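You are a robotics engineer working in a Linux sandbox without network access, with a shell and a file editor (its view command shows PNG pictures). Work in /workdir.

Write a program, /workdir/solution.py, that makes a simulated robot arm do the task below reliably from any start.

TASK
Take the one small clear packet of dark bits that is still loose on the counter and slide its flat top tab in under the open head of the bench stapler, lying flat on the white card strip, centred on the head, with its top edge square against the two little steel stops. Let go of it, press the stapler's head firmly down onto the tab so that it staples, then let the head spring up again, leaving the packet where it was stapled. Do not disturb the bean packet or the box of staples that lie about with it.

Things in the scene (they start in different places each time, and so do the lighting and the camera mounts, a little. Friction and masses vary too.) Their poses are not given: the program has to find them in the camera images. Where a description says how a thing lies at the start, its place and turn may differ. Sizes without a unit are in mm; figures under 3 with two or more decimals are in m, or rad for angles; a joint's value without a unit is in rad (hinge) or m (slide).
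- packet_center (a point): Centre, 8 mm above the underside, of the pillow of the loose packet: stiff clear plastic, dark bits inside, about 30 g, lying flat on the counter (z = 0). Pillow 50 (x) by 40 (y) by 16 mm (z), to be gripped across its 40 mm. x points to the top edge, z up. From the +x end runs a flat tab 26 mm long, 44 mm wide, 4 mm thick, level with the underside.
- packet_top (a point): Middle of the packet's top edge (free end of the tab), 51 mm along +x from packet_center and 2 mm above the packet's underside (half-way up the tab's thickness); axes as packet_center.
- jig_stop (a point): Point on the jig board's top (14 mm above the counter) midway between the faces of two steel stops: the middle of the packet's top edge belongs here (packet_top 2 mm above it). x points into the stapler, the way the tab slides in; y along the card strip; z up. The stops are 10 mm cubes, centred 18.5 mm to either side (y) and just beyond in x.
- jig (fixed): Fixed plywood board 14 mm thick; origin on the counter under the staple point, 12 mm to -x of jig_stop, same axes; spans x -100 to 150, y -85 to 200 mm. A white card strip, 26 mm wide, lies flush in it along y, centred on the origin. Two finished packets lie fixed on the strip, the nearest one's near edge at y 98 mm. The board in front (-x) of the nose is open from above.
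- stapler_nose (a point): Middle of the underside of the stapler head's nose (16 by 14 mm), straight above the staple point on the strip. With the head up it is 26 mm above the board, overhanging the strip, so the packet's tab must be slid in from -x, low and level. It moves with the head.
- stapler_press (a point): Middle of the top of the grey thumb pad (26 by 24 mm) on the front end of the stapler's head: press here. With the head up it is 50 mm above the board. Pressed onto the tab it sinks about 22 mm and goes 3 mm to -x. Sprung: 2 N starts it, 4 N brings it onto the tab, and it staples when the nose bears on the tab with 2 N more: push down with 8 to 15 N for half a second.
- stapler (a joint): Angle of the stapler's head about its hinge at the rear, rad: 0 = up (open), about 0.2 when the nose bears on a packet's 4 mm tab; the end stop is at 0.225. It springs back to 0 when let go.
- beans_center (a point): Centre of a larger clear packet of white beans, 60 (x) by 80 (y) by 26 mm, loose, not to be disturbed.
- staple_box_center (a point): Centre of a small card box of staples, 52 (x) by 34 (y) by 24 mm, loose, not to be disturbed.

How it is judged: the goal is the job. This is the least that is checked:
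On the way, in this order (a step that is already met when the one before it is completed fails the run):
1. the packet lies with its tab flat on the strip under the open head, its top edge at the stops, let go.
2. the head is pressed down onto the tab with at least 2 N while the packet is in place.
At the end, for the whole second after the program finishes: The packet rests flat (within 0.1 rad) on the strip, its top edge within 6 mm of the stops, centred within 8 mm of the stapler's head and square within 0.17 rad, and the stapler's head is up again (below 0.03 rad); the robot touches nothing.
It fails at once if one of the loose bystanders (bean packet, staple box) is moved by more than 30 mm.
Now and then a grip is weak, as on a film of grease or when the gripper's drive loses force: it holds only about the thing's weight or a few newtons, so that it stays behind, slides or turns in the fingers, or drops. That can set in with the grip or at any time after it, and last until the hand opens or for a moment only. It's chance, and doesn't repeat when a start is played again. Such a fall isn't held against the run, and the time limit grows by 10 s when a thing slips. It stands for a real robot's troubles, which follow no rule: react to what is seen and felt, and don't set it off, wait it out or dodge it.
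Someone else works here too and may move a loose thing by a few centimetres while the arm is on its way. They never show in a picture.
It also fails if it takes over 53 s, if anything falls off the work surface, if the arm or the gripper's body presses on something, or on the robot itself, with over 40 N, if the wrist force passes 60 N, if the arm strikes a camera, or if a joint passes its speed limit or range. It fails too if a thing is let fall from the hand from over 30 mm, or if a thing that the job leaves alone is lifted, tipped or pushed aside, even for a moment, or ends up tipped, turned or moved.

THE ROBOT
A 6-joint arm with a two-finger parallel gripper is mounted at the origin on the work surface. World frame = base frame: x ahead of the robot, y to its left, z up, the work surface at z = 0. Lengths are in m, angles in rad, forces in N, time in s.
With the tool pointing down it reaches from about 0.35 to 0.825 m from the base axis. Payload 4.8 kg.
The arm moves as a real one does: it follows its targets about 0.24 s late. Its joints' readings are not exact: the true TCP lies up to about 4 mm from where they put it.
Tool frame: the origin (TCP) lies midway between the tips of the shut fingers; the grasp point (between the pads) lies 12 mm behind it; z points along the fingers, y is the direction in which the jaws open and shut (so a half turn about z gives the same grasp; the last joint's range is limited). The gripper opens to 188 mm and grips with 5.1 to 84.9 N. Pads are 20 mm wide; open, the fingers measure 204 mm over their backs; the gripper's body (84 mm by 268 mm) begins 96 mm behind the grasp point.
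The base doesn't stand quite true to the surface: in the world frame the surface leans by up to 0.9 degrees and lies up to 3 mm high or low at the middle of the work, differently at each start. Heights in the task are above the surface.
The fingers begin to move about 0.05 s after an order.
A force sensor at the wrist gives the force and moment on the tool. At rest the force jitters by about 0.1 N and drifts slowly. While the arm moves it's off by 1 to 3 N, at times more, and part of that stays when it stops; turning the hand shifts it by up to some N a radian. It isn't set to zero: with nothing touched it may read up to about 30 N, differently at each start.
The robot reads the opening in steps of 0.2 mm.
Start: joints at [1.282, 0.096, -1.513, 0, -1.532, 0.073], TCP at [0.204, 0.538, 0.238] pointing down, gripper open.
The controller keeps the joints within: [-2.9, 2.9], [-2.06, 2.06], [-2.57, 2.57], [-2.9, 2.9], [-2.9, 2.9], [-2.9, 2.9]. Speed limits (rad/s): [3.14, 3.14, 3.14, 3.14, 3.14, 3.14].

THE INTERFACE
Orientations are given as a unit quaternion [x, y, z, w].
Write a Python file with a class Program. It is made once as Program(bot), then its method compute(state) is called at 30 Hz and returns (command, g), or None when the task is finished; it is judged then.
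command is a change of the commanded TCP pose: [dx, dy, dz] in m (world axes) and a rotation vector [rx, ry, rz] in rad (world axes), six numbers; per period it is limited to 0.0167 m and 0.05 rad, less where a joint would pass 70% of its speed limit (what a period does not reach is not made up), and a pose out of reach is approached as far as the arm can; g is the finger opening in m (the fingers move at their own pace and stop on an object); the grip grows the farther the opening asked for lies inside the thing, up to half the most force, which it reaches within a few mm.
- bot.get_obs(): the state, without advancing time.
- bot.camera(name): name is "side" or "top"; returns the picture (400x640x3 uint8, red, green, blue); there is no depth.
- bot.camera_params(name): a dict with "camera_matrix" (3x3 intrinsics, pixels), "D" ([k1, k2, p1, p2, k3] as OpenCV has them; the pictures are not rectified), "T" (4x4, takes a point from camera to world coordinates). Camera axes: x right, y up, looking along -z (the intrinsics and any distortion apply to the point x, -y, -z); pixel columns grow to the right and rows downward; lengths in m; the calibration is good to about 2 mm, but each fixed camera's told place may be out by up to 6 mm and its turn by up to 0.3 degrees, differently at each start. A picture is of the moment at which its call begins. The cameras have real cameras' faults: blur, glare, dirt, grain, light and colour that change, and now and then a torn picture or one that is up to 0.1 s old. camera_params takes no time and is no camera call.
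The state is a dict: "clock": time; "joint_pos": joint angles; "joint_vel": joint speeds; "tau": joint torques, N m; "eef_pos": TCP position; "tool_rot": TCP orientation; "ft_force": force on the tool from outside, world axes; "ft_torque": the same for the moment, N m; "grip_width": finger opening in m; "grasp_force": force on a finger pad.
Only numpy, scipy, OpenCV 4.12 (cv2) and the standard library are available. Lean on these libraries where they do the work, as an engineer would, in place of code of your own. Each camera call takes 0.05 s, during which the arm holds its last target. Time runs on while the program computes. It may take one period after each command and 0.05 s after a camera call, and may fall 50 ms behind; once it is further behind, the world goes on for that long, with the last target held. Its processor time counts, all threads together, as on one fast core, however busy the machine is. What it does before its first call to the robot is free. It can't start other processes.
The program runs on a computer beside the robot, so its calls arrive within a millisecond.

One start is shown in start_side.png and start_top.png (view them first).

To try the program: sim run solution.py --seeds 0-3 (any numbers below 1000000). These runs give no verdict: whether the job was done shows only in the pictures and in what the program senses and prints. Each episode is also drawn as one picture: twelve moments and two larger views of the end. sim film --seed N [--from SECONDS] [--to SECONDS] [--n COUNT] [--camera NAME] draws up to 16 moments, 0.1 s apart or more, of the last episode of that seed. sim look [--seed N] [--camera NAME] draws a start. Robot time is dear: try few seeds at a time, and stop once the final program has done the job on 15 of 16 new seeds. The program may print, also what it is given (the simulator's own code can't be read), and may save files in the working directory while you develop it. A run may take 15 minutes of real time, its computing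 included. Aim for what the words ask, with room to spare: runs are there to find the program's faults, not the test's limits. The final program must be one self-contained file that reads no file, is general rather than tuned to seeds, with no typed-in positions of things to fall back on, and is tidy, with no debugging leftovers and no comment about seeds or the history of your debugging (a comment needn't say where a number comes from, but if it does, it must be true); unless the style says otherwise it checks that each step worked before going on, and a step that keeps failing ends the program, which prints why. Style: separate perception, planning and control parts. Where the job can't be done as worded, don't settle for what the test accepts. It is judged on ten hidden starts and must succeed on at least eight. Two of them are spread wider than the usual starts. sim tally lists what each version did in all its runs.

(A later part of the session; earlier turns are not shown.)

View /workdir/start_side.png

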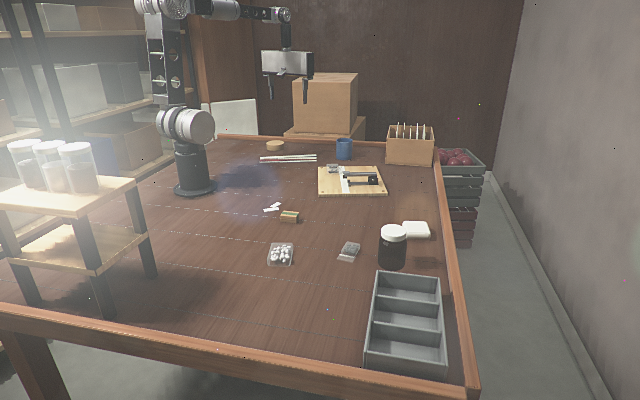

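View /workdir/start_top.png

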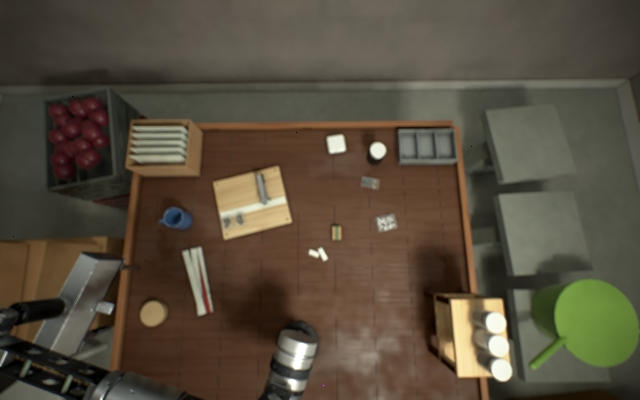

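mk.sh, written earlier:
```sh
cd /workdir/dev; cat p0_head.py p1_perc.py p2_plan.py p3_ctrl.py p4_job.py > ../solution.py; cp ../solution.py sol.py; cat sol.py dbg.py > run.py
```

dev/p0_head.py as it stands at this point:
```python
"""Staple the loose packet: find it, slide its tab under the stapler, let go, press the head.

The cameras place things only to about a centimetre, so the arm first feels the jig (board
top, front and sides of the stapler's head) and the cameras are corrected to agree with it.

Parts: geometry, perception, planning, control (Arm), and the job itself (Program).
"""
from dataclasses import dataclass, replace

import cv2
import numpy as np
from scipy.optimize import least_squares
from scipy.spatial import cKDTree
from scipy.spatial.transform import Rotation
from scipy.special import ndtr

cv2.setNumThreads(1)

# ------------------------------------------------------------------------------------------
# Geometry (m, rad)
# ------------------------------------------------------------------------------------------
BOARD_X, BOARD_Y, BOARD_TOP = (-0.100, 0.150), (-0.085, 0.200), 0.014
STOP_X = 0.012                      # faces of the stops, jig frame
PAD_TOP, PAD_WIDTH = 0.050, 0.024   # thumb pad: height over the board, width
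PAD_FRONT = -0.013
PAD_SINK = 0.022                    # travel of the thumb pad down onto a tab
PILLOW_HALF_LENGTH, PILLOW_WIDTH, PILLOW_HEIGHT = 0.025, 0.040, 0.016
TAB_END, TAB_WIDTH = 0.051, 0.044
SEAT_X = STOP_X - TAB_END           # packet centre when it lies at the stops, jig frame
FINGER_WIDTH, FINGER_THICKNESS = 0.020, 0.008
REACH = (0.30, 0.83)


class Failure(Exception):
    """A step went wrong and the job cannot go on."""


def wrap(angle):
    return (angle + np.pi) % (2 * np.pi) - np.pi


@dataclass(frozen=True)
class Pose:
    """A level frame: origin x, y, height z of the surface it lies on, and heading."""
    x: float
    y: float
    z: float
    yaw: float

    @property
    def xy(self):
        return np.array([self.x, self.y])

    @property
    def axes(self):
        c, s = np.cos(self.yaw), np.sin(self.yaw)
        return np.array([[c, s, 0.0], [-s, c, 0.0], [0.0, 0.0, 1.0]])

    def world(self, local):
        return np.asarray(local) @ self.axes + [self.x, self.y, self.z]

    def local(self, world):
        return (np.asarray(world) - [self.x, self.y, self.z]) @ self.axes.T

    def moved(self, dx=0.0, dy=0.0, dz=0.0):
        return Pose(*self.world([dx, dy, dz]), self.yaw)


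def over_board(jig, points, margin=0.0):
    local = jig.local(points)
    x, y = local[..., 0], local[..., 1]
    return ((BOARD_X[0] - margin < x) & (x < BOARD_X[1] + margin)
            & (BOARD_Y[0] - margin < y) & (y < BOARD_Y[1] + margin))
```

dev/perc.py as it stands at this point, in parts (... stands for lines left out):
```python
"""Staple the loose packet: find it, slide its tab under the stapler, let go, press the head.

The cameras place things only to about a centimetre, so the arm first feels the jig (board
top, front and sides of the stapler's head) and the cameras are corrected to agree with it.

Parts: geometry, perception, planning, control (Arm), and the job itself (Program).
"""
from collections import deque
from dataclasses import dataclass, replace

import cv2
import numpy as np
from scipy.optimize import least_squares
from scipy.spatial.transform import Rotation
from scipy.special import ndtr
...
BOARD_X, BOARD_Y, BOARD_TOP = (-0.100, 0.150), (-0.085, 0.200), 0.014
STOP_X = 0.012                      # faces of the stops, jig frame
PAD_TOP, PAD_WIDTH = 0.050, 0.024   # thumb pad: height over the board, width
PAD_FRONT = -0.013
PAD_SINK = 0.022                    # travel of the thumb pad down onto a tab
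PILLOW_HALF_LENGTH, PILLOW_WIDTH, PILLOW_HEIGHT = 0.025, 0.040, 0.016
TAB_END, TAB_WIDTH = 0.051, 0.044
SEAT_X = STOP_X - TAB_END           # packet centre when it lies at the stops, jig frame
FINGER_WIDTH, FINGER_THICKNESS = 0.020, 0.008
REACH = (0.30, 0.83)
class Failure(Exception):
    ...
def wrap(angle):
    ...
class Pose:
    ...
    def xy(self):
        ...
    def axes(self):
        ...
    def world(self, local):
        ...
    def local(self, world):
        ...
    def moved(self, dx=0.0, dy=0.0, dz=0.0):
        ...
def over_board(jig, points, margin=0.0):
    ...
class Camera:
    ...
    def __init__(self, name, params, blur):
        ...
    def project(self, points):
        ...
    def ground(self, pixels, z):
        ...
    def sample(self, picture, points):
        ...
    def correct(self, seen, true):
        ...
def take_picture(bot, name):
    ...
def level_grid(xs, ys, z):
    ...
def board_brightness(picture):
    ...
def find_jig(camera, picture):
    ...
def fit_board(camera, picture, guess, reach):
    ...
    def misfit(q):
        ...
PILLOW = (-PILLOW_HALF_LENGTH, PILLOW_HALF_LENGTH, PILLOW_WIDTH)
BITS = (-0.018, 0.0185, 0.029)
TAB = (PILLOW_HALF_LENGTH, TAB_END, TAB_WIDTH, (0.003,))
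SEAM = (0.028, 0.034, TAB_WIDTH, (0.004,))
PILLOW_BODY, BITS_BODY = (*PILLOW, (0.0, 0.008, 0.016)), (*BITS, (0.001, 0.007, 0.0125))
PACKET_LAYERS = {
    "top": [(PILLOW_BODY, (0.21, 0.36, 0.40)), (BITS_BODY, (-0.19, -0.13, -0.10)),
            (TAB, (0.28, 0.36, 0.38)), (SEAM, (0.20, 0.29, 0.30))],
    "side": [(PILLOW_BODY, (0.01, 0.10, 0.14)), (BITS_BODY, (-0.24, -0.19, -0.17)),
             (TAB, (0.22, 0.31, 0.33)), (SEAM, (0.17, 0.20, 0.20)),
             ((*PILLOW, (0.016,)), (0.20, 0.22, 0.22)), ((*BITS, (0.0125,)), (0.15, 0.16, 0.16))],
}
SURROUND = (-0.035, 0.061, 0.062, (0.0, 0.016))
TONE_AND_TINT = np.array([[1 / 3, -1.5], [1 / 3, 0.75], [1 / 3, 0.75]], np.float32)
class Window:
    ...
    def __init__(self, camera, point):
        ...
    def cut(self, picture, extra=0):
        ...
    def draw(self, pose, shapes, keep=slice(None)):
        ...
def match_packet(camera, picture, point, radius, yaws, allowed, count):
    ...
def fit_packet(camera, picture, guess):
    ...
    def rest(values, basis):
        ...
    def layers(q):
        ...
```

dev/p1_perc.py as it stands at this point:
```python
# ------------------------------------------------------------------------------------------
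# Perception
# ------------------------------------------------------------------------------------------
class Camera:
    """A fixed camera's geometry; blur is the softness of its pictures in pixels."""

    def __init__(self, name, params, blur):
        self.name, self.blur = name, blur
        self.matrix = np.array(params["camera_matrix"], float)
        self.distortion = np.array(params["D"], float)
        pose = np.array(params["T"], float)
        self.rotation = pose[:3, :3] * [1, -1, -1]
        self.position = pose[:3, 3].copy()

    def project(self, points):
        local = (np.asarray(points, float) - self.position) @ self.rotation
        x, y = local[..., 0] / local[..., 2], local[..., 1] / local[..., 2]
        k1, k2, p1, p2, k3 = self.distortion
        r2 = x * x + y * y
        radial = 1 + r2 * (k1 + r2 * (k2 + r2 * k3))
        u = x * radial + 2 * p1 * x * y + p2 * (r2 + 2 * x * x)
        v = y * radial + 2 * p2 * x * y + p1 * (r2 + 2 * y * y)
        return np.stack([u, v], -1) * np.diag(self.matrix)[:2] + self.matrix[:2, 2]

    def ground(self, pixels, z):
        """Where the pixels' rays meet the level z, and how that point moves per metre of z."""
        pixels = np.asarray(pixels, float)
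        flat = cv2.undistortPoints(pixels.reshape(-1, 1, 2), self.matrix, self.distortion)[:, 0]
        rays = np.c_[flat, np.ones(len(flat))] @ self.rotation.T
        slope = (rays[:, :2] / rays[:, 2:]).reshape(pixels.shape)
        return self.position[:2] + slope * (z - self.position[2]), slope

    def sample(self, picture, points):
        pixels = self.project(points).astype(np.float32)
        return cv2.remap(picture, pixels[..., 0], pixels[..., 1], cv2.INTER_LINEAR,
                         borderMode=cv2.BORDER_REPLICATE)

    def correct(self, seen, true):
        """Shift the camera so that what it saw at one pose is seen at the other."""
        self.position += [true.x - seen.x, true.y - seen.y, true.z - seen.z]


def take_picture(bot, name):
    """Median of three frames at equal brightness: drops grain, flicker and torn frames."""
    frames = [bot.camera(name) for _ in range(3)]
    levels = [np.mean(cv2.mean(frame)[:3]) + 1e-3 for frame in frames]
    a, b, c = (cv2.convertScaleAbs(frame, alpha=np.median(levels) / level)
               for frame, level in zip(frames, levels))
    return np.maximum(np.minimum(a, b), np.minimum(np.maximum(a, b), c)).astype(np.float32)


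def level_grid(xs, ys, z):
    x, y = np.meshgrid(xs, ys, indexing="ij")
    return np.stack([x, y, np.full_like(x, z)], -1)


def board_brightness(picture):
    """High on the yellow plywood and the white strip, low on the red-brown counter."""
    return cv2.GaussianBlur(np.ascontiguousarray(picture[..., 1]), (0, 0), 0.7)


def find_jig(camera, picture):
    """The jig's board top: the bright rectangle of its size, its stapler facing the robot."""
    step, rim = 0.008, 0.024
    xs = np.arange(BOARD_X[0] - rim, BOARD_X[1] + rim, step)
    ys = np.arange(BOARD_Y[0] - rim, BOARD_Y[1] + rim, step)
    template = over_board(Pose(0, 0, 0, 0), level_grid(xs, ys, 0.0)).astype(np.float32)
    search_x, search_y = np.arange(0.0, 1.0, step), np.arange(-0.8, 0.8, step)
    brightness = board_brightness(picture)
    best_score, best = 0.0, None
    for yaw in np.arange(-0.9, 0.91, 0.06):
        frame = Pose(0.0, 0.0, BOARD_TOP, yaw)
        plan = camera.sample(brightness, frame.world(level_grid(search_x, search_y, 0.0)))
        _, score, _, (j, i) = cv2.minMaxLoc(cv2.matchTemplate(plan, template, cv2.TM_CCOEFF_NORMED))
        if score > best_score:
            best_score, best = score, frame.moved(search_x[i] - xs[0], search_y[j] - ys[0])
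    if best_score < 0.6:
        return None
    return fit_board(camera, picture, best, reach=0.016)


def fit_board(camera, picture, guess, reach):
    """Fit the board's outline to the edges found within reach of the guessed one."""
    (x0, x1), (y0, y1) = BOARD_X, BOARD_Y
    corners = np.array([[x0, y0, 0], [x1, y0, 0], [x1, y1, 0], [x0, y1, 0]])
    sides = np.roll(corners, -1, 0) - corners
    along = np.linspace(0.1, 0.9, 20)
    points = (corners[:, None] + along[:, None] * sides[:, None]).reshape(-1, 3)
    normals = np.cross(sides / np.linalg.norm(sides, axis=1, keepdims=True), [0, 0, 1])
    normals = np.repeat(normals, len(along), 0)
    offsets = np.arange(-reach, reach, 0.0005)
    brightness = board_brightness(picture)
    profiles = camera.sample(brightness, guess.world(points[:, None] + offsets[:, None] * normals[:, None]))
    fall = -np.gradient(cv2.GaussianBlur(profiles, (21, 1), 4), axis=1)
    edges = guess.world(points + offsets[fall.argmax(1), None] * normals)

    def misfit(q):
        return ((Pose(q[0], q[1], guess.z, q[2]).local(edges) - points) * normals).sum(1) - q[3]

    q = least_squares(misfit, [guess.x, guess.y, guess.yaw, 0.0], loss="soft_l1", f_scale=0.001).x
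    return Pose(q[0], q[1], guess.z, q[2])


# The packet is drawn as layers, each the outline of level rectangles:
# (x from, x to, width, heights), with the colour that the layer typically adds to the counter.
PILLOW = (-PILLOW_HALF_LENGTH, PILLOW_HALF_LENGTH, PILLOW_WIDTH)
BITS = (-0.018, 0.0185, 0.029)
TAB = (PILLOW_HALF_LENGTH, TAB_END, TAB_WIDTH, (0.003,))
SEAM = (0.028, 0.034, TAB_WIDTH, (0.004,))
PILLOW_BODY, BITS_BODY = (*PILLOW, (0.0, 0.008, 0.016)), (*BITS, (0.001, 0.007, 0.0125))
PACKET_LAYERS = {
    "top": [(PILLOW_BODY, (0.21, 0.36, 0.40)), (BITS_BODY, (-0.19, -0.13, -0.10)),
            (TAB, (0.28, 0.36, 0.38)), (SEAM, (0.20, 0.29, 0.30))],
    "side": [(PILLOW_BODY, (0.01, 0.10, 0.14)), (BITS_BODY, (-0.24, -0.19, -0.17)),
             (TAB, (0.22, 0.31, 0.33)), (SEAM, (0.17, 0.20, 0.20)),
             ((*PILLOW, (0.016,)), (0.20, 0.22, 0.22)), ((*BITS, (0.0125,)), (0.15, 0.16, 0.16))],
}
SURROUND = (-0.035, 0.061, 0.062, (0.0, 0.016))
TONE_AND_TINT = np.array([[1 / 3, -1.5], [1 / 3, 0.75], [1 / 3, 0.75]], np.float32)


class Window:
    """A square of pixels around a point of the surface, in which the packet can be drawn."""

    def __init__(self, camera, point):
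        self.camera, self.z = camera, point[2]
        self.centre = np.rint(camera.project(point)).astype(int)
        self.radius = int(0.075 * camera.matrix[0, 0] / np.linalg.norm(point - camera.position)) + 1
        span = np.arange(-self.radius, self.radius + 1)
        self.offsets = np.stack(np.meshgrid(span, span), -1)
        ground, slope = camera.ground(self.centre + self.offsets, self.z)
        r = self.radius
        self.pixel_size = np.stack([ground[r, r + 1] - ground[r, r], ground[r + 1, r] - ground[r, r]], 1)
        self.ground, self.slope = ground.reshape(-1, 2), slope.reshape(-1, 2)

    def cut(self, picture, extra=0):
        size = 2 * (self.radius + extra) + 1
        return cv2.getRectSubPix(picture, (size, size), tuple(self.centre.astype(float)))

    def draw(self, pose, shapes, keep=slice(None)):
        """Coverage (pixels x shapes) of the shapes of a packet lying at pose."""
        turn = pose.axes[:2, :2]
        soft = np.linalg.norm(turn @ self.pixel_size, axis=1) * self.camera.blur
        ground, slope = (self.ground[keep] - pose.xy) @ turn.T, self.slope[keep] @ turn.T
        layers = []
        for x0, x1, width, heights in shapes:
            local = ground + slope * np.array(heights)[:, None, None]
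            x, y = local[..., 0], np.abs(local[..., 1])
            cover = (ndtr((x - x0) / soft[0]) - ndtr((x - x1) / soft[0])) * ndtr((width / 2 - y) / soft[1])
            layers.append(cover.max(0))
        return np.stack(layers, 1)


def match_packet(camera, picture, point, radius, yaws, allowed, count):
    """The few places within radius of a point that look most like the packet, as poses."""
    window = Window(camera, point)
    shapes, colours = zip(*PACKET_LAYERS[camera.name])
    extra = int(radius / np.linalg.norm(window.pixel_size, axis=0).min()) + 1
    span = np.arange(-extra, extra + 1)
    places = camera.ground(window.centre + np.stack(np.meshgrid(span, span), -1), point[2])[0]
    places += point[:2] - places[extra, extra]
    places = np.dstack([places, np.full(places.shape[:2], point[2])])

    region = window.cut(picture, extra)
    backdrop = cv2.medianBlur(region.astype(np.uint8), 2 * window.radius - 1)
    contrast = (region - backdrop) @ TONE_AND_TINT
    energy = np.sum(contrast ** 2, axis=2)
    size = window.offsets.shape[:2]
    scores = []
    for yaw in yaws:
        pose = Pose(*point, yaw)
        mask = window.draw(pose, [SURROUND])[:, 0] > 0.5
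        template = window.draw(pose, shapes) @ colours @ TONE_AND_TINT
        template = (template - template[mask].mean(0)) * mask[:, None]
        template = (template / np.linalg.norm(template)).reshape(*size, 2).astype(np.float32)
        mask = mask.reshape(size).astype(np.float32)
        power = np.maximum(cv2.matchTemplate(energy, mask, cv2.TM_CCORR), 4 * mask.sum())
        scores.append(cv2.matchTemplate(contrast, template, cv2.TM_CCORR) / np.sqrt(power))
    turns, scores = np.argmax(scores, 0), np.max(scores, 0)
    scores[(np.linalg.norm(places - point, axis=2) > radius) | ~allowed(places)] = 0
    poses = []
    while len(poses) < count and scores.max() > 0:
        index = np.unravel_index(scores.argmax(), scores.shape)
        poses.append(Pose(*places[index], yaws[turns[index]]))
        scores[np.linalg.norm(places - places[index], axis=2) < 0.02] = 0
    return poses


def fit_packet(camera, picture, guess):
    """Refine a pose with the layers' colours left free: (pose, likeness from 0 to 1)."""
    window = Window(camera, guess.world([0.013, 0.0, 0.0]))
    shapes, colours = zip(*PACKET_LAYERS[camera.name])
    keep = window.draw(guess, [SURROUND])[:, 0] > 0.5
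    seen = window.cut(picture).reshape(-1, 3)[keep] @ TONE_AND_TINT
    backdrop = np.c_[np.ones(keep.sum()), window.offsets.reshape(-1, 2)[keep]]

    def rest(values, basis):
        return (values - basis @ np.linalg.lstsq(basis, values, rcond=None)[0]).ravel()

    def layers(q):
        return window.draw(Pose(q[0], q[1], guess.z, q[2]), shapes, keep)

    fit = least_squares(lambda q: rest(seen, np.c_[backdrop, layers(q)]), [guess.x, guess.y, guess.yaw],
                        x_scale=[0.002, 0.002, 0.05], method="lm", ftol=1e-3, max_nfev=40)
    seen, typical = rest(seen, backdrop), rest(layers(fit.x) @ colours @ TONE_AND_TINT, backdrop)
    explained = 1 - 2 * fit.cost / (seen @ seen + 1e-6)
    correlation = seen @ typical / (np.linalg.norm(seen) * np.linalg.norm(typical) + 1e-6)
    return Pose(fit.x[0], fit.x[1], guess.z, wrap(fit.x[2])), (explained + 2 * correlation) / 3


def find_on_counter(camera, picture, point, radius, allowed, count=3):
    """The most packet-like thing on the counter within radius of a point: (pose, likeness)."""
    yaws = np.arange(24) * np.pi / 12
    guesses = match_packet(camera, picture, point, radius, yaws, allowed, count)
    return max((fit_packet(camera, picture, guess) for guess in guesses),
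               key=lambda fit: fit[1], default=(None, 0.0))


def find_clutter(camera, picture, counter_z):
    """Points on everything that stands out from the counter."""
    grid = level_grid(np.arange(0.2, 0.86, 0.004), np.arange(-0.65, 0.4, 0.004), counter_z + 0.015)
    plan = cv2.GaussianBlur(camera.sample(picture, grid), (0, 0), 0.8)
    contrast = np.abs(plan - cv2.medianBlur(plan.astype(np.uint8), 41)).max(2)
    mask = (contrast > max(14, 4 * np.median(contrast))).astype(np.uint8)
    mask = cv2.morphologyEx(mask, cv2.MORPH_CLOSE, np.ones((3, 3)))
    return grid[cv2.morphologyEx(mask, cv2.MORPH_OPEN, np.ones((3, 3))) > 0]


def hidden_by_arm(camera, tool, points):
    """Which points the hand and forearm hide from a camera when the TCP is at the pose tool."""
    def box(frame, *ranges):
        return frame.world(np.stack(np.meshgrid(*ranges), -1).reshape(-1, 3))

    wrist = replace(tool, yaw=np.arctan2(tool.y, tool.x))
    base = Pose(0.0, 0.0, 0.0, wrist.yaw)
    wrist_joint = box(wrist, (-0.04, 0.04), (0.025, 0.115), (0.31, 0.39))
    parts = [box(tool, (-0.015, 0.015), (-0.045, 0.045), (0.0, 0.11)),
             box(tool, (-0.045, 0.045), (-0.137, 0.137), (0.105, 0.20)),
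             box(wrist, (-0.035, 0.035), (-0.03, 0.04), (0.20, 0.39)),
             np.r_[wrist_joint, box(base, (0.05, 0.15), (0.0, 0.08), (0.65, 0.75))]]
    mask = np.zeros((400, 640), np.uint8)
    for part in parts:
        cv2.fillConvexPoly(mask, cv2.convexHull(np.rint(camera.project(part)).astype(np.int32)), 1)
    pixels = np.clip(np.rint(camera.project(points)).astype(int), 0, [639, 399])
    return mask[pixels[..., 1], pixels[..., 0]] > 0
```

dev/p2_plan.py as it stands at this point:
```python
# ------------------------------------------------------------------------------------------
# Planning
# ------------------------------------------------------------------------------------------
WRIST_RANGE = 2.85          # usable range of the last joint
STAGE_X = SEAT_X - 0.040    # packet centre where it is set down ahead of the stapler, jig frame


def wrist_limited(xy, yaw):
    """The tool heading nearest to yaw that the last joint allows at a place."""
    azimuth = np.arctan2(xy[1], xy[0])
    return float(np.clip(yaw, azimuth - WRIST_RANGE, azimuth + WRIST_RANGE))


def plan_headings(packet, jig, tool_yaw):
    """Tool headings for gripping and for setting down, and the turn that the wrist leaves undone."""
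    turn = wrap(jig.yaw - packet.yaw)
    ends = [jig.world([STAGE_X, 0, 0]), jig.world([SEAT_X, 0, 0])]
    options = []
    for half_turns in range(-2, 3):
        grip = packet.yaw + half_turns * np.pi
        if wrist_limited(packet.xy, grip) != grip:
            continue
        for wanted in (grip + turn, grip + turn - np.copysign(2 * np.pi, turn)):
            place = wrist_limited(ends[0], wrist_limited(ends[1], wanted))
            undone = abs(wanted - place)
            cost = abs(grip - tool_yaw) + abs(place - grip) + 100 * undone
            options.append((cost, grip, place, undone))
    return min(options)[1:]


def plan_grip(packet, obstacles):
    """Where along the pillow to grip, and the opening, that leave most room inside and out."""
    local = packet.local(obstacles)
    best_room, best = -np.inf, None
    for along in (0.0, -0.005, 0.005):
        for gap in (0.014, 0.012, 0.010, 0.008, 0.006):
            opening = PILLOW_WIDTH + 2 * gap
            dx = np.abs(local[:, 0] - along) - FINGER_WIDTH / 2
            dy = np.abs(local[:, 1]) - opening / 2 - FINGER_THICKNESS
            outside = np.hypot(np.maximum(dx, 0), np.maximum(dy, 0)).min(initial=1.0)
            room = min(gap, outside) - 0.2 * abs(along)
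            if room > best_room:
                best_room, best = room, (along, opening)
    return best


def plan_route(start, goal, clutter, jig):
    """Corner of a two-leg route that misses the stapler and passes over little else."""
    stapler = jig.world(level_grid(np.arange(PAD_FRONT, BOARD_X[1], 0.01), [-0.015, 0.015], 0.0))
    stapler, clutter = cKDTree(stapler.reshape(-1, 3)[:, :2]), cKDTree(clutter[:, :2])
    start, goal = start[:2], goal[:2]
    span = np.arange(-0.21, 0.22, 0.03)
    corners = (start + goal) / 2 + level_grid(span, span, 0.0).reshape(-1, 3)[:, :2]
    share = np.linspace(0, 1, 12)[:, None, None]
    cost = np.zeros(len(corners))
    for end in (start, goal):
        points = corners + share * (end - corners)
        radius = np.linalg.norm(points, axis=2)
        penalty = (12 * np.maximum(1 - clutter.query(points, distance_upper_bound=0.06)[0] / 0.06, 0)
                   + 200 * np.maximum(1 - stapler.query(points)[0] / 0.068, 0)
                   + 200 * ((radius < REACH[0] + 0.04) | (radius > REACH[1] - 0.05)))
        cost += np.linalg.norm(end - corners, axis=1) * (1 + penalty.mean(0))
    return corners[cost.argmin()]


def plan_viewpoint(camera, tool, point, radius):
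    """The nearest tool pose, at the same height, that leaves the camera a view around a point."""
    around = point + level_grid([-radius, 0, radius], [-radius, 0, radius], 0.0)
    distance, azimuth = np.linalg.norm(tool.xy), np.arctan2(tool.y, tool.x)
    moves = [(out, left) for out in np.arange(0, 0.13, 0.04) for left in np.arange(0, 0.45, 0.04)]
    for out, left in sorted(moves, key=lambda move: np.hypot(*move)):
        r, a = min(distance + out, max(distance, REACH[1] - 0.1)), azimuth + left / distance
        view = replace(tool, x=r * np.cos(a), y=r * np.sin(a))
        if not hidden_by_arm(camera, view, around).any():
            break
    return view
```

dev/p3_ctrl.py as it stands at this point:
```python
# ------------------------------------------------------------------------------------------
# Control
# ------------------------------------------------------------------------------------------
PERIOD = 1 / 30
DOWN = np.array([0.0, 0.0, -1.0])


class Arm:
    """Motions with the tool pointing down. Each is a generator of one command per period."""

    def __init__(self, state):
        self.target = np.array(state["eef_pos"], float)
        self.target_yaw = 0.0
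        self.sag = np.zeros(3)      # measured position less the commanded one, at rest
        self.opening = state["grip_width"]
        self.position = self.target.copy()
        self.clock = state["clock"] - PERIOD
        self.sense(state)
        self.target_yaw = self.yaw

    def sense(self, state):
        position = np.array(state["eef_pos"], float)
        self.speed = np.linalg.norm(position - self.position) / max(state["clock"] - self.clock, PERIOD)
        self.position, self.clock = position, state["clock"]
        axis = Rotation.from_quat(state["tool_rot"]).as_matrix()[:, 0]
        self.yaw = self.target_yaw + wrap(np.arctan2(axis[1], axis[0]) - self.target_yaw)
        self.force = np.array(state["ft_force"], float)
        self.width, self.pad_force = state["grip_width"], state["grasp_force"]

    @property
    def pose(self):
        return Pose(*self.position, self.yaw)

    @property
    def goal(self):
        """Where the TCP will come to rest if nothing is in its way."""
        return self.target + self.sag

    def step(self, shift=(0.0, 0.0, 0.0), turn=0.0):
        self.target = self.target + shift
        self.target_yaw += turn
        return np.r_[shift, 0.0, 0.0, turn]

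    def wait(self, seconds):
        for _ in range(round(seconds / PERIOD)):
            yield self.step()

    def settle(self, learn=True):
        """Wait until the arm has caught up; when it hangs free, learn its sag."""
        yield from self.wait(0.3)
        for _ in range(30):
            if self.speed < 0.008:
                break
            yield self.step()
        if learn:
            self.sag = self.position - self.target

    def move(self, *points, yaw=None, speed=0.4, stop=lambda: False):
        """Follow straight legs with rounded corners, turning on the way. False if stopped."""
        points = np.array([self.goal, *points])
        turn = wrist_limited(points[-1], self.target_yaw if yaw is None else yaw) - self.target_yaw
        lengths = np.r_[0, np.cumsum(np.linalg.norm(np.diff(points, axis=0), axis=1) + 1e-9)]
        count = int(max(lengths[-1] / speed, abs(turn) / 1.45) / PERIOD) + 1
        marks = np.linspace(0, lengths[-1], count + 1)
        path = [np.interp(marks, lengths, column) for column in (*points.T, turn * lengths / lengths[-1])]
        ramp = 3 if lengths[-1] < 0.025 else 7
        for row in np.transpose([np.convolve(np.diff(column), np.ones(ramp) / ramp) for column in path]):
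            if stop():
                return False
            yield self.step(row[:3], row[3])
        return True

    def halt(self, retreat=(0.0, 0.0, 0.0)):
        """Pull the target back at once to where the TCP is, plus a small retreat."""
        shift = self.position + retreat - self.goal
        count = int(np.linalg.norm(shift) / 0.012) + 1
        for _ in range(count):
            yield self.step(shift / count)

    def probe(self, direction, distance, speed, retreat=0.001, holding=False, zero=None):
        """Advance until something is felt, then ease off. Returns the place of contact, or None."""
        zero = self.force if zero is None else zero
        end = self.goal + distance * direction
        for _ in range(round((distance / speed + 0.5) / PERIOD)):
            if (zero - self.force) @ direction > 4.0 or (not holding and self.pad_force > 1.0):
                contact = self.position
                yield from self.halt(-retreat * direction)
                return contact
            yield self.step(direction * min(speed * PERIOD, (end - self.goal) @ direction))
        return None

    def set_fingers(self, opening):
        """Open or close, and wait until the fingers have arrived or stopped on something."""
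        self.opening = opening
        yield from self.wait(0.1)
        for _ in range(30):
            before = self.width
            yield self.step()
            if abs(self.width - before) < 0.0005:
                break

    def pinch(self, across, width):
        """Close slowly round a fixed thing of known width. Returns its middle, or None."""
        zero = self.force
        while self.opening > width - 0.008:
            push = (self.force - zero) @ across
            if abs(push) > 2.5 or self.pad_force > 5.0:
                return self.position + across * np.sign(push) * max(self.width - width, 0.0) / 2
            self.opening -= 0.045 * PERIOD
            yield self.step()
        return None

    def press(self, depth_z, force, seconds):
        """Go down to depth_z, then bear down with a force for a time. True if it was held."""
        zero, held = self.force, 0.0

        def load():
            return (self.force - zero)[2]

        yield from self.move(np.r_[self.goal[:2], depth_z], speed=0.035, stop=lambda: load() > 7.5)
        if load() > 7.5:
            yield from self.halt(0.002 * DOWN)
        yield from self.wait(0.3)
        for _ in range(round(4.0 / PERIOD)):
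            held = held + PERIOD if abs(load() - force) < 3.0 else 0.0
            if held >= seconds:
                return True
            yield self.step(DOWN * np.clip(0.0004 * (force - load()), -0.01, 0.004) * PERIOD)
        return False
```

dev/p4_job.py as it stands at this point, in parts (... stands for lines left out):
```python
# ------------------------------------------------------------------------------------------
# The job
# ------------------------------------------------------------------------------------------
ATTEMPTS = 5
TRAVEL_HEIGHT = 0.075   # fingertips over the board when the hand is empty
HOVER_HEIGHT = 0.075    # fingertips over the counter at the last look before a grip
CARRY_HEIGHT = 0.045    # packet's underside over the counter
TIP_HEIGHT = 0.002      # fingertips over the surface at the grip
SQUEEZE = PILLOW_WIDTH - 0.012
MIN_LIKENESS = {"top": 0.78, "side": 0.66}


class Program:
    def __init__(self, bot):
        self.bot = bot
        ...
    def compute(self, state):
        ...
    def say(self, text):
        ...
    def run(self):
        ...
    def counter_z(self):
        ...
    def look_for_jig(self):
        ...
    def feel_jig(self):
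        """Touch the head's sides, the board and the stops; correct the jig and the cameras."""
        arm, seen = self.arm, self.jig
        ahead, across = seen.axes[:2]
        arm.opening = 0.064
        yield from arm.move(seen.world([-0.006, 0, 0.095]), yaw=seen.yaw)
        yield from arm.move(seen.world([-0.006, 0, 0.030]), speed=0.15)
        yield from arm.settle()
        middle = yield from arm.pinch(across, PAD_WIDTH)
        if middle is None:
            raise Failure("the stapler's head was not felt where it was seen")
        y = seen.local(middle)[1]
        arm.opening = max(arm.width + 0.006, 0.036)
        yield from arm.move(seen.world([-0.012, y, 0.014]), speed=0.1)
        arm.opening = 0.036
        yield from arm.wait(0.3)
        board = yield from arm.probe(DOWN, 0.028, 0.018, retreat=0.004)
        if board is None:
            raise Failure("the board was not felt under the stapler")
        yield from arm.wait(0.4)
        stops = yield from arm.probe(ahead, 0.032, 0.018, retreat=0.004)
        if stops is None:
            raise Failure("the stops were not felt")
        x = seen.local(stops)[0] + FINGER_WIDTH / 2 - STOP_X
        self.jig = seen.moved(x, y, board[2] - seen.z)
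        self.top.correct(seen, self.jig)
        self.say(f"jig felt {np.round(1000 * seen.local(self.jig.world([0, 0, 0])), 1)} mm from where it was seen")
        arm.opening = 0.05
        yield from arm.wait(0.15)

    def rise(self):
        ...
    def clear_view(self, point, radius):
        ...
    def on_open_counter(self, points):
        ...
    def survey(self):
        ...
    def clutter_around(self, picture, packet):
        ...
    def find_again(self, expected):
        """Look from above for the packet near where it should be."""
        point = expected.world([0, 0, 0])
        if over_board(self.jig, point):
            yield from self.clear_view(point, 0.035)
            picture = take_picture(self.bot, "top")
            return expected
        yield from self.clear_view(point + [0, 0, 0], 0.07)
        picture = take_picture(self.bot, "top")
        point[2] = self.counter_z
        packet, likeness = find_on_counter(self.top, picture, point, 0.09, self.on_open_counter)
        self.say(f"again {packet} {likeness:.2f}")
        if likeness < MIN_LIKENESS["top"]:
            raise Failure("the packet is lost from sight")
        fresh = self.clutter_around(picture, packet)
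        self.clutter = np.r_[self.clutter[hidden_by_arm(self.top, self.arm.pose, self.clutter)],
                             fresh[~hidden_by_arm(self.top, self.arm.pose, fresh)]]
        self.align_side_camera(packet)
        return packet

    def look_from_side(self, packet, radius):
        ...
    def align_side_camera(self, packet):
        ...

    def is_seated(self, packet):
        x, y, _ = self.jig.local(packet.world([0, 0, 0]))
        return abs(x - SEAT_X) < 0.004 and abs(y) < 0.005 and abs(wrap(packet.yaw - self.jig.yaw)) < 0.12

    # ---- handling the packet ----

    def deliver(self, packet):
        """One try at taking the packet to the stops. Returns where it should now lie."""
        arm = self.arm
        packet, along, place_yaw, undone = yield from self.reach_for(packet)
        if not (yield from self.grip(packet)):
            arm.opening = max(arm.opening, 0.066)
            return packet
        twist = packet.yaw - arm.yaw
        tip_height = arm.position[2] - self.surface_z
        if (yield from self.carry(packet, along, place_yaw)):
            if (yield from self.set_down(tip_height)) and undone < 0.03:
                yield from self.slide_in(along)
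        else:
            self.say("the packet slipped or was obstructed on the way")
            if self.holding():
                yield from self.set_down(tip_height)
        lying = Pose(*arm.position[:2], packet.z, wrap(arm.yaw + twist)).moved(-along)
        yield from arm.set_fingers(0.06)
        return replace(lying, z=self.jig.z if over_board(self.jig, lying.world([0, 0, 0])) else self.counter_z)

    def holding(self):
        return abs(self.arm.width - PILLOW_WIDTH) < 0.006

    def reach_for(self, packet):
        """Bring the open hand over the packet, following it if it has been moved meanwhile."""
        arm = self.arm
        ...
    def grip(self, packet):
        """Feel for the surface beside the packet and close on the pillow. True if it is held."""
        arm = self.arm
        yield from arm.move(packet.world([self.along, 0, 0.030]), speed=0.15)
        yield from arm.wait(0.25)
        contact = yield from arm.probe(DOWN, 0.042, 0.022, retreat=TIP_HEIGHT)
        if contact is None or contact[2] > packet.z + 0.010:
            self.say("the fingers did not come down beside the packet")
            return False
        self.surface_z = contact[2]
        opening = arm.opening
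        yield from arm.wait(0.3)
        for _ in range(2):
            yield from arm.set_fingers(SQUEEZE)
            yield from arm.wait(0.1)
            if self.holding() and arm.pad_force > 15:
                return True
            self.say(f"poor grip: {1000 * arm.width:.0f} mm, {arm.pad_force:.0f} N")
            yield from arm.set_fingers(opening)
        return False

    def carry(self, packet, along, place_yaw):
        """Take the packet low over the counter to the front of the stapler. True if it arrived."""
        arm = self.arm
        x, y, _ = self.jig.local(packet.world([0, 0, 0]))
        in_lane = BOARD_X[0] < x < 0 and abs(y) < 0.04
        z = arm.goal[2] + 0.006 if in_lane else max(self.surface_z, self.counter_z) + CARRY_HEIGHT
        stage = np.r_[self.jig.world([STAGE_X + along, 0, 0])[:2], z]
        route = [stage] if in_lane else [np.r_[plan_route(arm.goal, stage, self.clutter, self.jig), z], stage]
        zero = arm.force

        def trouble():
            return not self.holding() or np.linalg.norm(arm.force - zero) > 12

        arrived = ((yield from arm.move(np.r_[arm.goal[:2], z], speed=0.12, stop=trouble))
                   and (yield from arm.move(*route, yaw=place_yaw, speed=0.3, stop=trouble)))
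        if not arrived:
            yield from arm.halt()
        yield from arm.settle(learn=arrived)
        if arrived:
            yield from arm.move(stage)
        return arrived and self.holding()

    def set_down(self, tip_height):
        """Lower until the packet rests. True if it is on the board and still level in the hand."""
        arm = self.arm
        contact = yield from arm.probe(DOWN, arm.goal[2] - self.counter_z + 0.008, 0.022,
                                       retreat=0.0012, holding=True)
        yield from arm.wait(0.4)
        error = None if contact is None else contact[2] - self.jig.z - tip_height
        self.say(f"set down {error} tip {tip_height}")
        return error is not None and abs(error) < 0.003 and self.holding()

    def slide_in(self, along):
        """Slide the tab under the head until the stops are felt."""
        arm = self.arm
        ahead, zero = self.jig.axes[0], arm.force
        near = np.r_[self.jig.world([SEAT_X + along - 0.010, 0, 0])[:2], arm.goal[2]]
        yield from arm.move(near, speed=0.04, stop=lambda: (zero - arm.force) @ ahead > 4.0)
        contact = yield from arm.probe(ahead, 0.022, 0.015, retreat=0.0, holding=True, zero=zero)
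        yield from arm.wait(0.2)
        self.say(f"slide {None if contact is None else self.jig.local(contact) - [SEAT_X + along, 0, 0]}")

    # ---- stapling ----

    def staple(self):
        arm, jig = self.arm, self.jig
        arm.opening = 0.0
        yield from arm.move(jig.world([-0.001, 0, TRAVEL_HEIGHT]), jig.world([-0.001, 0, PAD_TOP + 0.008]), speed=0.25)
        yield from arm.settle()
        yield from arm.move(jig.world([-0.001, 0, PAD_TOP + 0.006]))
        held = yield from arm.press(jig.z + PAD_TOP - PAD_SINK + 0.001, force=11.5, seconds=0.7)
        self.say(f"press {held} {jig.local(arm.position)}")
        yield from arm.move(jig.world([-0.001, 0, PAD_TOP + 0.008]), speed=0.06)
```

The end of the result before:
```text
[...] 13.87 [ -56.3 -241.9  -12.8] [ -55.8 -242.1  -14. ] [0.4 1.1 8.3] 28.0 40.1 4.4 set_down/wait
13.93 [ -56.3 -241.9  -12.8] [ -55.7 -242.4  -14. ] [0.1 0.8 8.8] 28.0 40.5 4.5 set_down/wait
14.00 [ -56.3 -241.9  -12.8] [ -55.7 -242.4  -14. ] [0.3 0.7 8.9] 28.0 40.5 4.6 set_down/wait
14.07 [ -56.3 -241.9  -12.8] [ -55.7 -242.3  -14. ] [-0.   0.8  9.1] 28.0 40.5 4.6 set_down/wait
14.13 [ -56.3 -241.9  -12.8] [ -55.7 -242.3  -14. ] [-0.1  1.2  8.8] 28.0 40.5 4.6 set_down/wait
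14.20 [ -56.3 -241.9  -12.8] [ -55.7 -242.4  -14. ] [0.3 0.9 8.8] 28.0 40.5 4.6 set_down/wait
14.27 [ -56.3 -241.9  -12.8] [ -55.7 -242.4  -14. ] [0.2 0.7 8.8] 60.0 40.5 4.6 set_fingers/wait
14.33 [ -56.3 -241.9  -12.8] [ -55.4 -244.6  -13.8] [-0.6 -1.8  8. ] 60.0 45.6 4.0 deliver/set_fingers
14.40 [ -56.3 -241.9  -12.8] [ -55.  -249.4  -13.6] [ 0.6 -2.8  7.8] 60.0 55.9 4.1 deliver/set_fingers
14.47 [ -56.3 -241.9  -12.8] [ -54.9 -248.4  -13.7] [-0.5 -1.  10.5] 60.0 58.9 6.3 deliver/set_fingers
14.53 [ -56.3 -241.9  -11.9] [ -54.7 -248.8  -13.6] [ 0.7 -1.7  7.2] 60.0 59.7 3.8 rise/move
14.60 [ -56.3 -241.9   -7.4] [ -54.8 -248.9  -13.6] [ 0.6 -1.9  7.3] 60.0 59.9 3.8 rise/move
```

```bash
cd /workdir/dev; python3 - <<'E'
s=open('p0_head.py').read()
s=s.replace("from dataclasses","from collections import deque\nfrom dataclasses")
open('p0_head.py','w').write(s)
s=open('p1_perc.py').read()
s=s.replace("(0.05, 0.15), (0.0, 0.08), (0.65, 0.75)","(0.05, 0.15), (-0.02, 0.09), (0.65, 0.75)")
open('p1_perc.py','w').write(s)
s=open('p2_plan.py').read()
s=s.replace("STAGE_X = SEAT_X - 0.040    # packet centre where it is set down ahead of the stapler, jig frame",
"STAGE_X = SEAT_X - 0.055    # packet centre where its glide into the stapler begins, jig frame")
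open('p2_plan.py','w').write(s)
E
cat > p3_ctrl.py <<'E'
# ------------------------------------------------------------------------------------------
# Control
# ------------------------------------------------------------------------------------------
PERIOD = 1 / 30
DOWN = np.array([0.0, 0.0, -1.0])


class Arm:
    """Motions with the tool pointing down. Each is a generator of one command per period.

    The joints stick for several millimetres of travel when they reverse, so fine motions are
    arranged to end without a reversal, and leaving a surface is confirmed by feel.
    """

    def __init__(self, state):
        self.target = np.array(state["eef_pos"], float)
        self.target_yaw = 0.0
        self.offset = np.zeros(3)       # measured position less the commanded one, at rest
        self.opening = state["grip_width"]
        self.positions, self.forces = deque(maxlen=4), deque(maxlen=12)
        self.sense(state)
        self.target_yaw = self.yaw

    def sense(self, state):
        self.clock = state["clock"]
        self.position = np.array(state["eef_pos"], float)
        axis = Rotation.from_quat(state["tool_rot"]).as_matrix()[:, 0]
        self.yaw = self.target_yaw + wrap(np.arctan2(axis[1], axis[0]) - self.target_yaw)
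        self.force = np.array(state["ft_force"], float)
        self.width, self.pad_force = state["grip_width"], state["grasp_force"]
        self.positions.append(self.position)
        self.forces.append(self.force)

    @property
    def pose(self):
        return Pose(*self.position, self.yaw)

    @property
    def goal(self):
        """Where the TCP will come to rest if nothing is in its way."""
        return self.target + self.offset

    @property
    def jolt(self):
        """How much the wrist force has just changed, apart from a load on the tips going away."""
        x, y, z = self.force - self.forces[0]
        return np.linalg.norm([x, y, max(z, 0.0)])

    def step(self, shift=(0.0, 0.0, 0.0), turn=0.0):
        self.target = self.target + shift
        self.target_yaw += turn
        return np.r_[shift, 0.0, 0.0, turn]

    def wait(self, seconds, until=lambda: False):
        for _ in range(round(seconds / PERIOD)):
            if until():
                return
            yield self.step()

    def settle(self, drift=0.001):
        """Wait until the TCP moves less than drift in a tenth of a second."""
        yield from self.wait(0.3)
        yield from self.wait(1.0, until=lambda: np.linalg.norm(self.position - self.positions[0]) < drift)

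    def learn_offset(self):
        yield from self.settle(drift=0.0004)
        self.offset = self.position - self.target

    def move(self, *points, yaw=None, speed=0.4, stop=lambda: False):
        """Follow straight legs with rounded corners, turning on the way. False if stopped."""
        points = np.array([self.goal, *points])
        turn = wrist_limited(points[-1], self.target_yaw if yaw is None else yaw) - self.target_yaw
        lengths = np.r_[0, np.cumsum(np.linalg.norm(np.diff(points, axis=0), axis=1) + 1e-9)]
        count = int(max(lengths[-1] / speed, abs(turn) / 1.45) / PERIOD) + 1
        marks = np.linspace(0, lengths[-1], count + 1)
        path = [np.interp(marks, lengths, column) for column in (*points.T, turn * lengths / lengths[-1])]
        ramp = 7 if min(speed, 5 * lengths[-1]) > 0.1 or abs(turn) > 0.1 else 1
        for row in np.transpose([np.convolve(np.diff(column), np.ones(ramp) / ramp) for column in path]):
            if stop():
                return False
            yield self.step(row[:3], row[3])
        return True

    def jump_to(self, point):
        """Set the target as fast as the controller takes it."""
        shift = point - self.goal
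        count = int(np.linalg.norm(shift) / 0.012) + 1
        for _ in range(count):
            yield self.step(shift / count)

    def probe(self, direction, distance, speed, retreat, holding=False, zero=None):
        """Advance until something is felt, then ease off. Returns the place of contact, or None."""
        zero = self.force if zero is None else zero
        end = self.goal + distance * direction
        for _ in range(round((distance / speed + 0.5) / PERIOD)):
            if (zero - self.force) @ direction > 4.0 or (not holding and self.pad_force > 1.0):
                contact = self.position
                yield from self.jump_to(contact - retreat * direction)
                return contact
            yield self.step(direction * min(speed * PERIOD, (end - self.goal) @ direction))
        return None

    def lift_off(self, contact, height):
        """Free the empty fingertips from a surface and hold them just above it."""
        yield from self.jump_to(contact - 0.010 * DOWN)
        yield from self.wait(0.2)
        yield from self.wait(1.0, until=lambda: self.pad_force < 0.5)
        yield from self.jump_to(contact - height * DOWN)
        yield from self.wait(0.1)

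    def set_fingers(self, opening):
        """Open or close, and wait until the fingers have arrived or stopped on something."""
        self.opening = opening
        yield from self.wait(0.1)
        for _ in range(30):
            before = self.width
            yield self.step()
            if abs(self.width - before) < 0.0005:
                break

    def pinch(self, across, width):
        """Close slowly round a fixed thing of known width. Returns its middle, or None."""
        zero = self.force
        while self.opening > width - 0.008:
            push = (self.force - zero) @ across
            if abs(push) > 2.5 or self.pad_force > 5.0:
                return self.position + across * np.sign(push) * max(self.width - width, 0.0) / 2
            self.opening -= 0.045 * PERIOD
            yield self.step()
        return None

    def press(self, near_z, force, seconds):
        """Push a sprung thing down until it bears, at about near_z, and hold a force on it.

        Returns whether the force was held for the time asked.
        """
        zero, held = self.force, 0.0

        def load():
            return (self.force - zero)[2]

        def bearing():
            return load() > 0.6 * force

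        if (yield from self.move(np.r_[self.goal[:2], near_z + 0.002], speed=0.03, stop=bearing)):
            yield from self.move(np.r_[self.goal[:2], near_z - 0.010], speed=0.007, stop=bearing)
        yield from self.jump_to(np.r_[self.goal[:2], self.position[2] - 0.001])
        yield from self.wait(0.2)
        for _ in range(round(4.0 / PERIOD)):
            held = held + PERIOD if abs(load() - force) < 3.0 else 0.0
            if held >= seconds:
                return True
            excess = load() - force
            yield self.step(-DOWN * excess * (0.0015 if excess > 2.5 else 0.0004) * PERIOD)
        return False


E
python3 - <<'E'
s=open('p4_job.py').read()
s=s.replace("""        yield from arm.settle()
        middle""","""        yield from arm.learn_offset()
        middle""")
s=s.replace("""retreat=0.004)
        if board""","""retreat=0.010)
        if board""")
s=s.replace("""        yield from arm.wait(0.4)
        stops = yield from arm.probe(ahead, 0.032, 0.018, retreat=0.004)""","""        yield from arm.lift_off(board, 0.003)
        stops = yield from arm.probe(ahead, 0.032, 0.018, retreat=0.008)""")
s=s.replace("        arm.opening = 0.05\n        yield from arm.wait(0.15)\n","        yield from arm.wait(0.25)\n        arm.opening = 0.05\n")
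i=s.index("    def deliver");j=s.index("    def holding")
s=s[:i]+'''    def deliver(self, packet):
        """One try at taking the packet to the stops. Returns where it should now lie."""
        arm = self.arm
        packet, along, place_yaw, undone = yield from self.reach_for(packet)
        if not (yield from self.grip(packet)):
            arm.opening = max(arm.opening, 0.066)
            return packet
        twist = packet.yaw - arm.yaw
        tip_height = arm.position[2] - self.surface_z
        arrived = yield from self.carry(packet, along, place_yaw)
        if arrived and undone < 0.03:
            arrived = yield from self.slide_in(along, tip_height)
        elif self.holding():
            yield from self.set_down()
        lying = Pose(*arm.position[:2], packet.z, wrap(arm.yaw + twist)).moved(-along)
        yield from arm.set_fingers(0.06)
        return replace(lying, z=self.jig.z if over_board(self.jig, lying.world([0, 0, 0])) else self.counter_z)

'''+s[j:]
i=s.index("    def carry")
s=s[:i]+'''    def carry(self, packet, along, place_yaw):
        """Take the packet low over the counter to the front of the stapler. True if it arrived."""
        arm = self.arm
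        x, y, _ = self.jig.local(packet.world([0, 0, 0]))
        in_lane = BOARD_X[0] < x < 0 and abs(y) < 0.04
        z = self.jig.z + 0.010 if in_lane else max(self.surface_z, self.counter_z) + CARRY_HEIGHT
        stage = np.r_[self.jig.world([STAGE_X + along, 0, 0])[:2], z]
        route = [stage] if in_lane else [np.r_[plan_route(arm.goal, stage, self.clutter, self.jig), z], stage]

        def weak():
            return not self.holding() or arm.pad_force < 15

        def trouble():
            return not self.holding() or arm.jolt > 12

        yield from arm.move(np.r_[arm.goal[:2], z], speed=0.11, stop=weak)
        yield from arm.wait(0.2, until=weak)
        if not weak() and (yield from arm.move(*route, yaw=place_yaw, speed=0.3, stop=trouble)):
            yield from arm.settle(drift=0.002)
            return self.holding()
        self.say(f"carrying stopped: jaws {1000 * arm.width:.0f} mm, grip {arm.pad_force:.0f} N")
        yield from arm.jump_to(arm.position)
        yield from arm.settle()
        return False

    def set_down(self):
        arm = self.arm
        yield from arm.probe(DOWN, arm.goal[2] - self.counter_z + 0.010, 0.022, retreat=0.003, holding=True)

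    def slide_in(self, along, tip_height):
        """Glide down to just over the board and slide the tab in until the stops are felt."""
        arm, jig = self.arm, self.jig
        ahead, zero = jig.axes[0], arm.force
        level = [jig.world([SEAT_X + along - short, 0, tip_height + 0.0015]) for short in (0.026, 0.008)]
        if (yield from arm.move(*level, speed=0.035, stop=lambda: np.linalg.norm(arm.force - zero) > 6)):
            contact = yield from arm.probe(ahead, 0.020, 0.012, retreat=0.002, holding=True, zero=zero)
            self.say(f"slide {None if contact is None else self.jig.local(contact) - [SEAT_X + along, 0, 0]} tip {tip_height}")
        else:
            self.say("the packet touched something before the stops")
            yield from arm.jump_to(arm.position - 0.003 * DOWN)
        yield from arm.wait(0.15)

    # ---- stapling ----

    def staple(self):
        arm, jig = self.arm, self.jig
        arm.opening = 0.0
        yield from arm.move(jig.world([-0.001, 0, TRAVEL_HEIGHT]), jig.world([-0.001, 0, PAD_TOP + 0.006]), speed=0.25)
        yield from arm.settle()
        held = yield from arm.press(jig.z + PAD_TOP - PAD_SINK + 0.002, force=11.5, seconds=0.7)
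        self.say(f"press {held} {jig.local(arm.position)}")
        yield from arm.move(jig.world([-0.001, 0, PAD_TOP + 0.008]), speed=0.06)
'''
s=s.replace("retreat=TIP_HEIGHT","retreat=0.004").replace("TIP_HEIGHT = 0.002      # fingertips over the surface at the grip\n","")
s=s.replace("        yield from arm.wait(0.3)\n        for _ in range(2):","        yield from arm.wait(0.1)\n        for _ in range(2):")
s=s.replace("ATTEMPTS = 5","ATTEMPTS = 2")
s=s.replace("            return expected\n","            return replace(self.jig.moved(SEAT_X))\n")
open('p4_job.py','w').write(s)
s=open('p0_head.py').read()
s=s.replace('''    @property
    def xy''','''    def __str__(self):
        return f"({self.x:.4f}, {self.y:.4f}) at {self.yaw:.2f} rad"

    @property
    def xy''')
open('p0_head.py','w').write(s)
E
sh mk.sh; cd ..; sim run dev/run.py --seeds 0-1
```

```text
seed 0: ran (26.97 s, 0.34 s of it while the program computed)
  peaks (forces smoothed over 0.04 s; joint_speed as a share of its limit): {'wrist_N': 12.97, 'joint_speed': 0.6}
  printed:
    /workdir/data/r21956845794.pkl
    [  6.9 s] jig felt [-3.8 -3.2  6.7] mm from where it was seen
    [  7.8 s] survey (0.5887, -0.3102) at 1.51 rad 0.97
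    [  8.4 s] again (0.5886, -0.3100) at 1.51 rad 0.96
    [  8.4 s] side (0.5906, -0.3172) at 1.53 rad 0.86
    [ 10.5 s] side (0.5886, -0.3100) at 1.53 rad 0.86
    [ 19.2 s] slide [-0.00161976 -0.00103901  0.00092054] tip -1.5691043895331783e-05
    [ 24.3 s] press True [-1.86025822e-03 -3.43088980e-05  3.05697288e-02]
    [ 25.5 s] stapled
seed 1: ran (27.79 s, 0.23 s of it while the program computed)
  peaks (forces smoothed over 0.04 s; joint_speed as a share of its limit): {'wrist_N': 15.02, 'joint_speed': 0.38}
  printed:
    /workdir/data/r21956854150.pkl
    [  6.7 s] jig felt [ 4.6 -9.5  2.8] mm from where it was seen
    [  7.5 s] survey (0.4877, -0.0701) at -2.79 rad 0.92
    [  8.1 s] again (0.4874, -0.0702) at -2.79 rad 0.96
    [  8.1 s] side (0.4912, -0.0855) at -2.86 rad 0.85
    [ 11.0 s] side (0.4875, -0.0702) at -2.85 rad 0.83
    [ 20.1 s] slide [-0.00309573 -0.00013105  0.0005438 ] tip -0.000101406959961527
    [ 25.1 s] press True [-0.00151675 -0.00024867  0.03054185]
    [ 26.3 s] stapled
seed 0 drawn, picture: /workdir/pics/film_29_0.png
seed 1 drawn, picture: /workdir/pics/film_29_1.png
2 run
```

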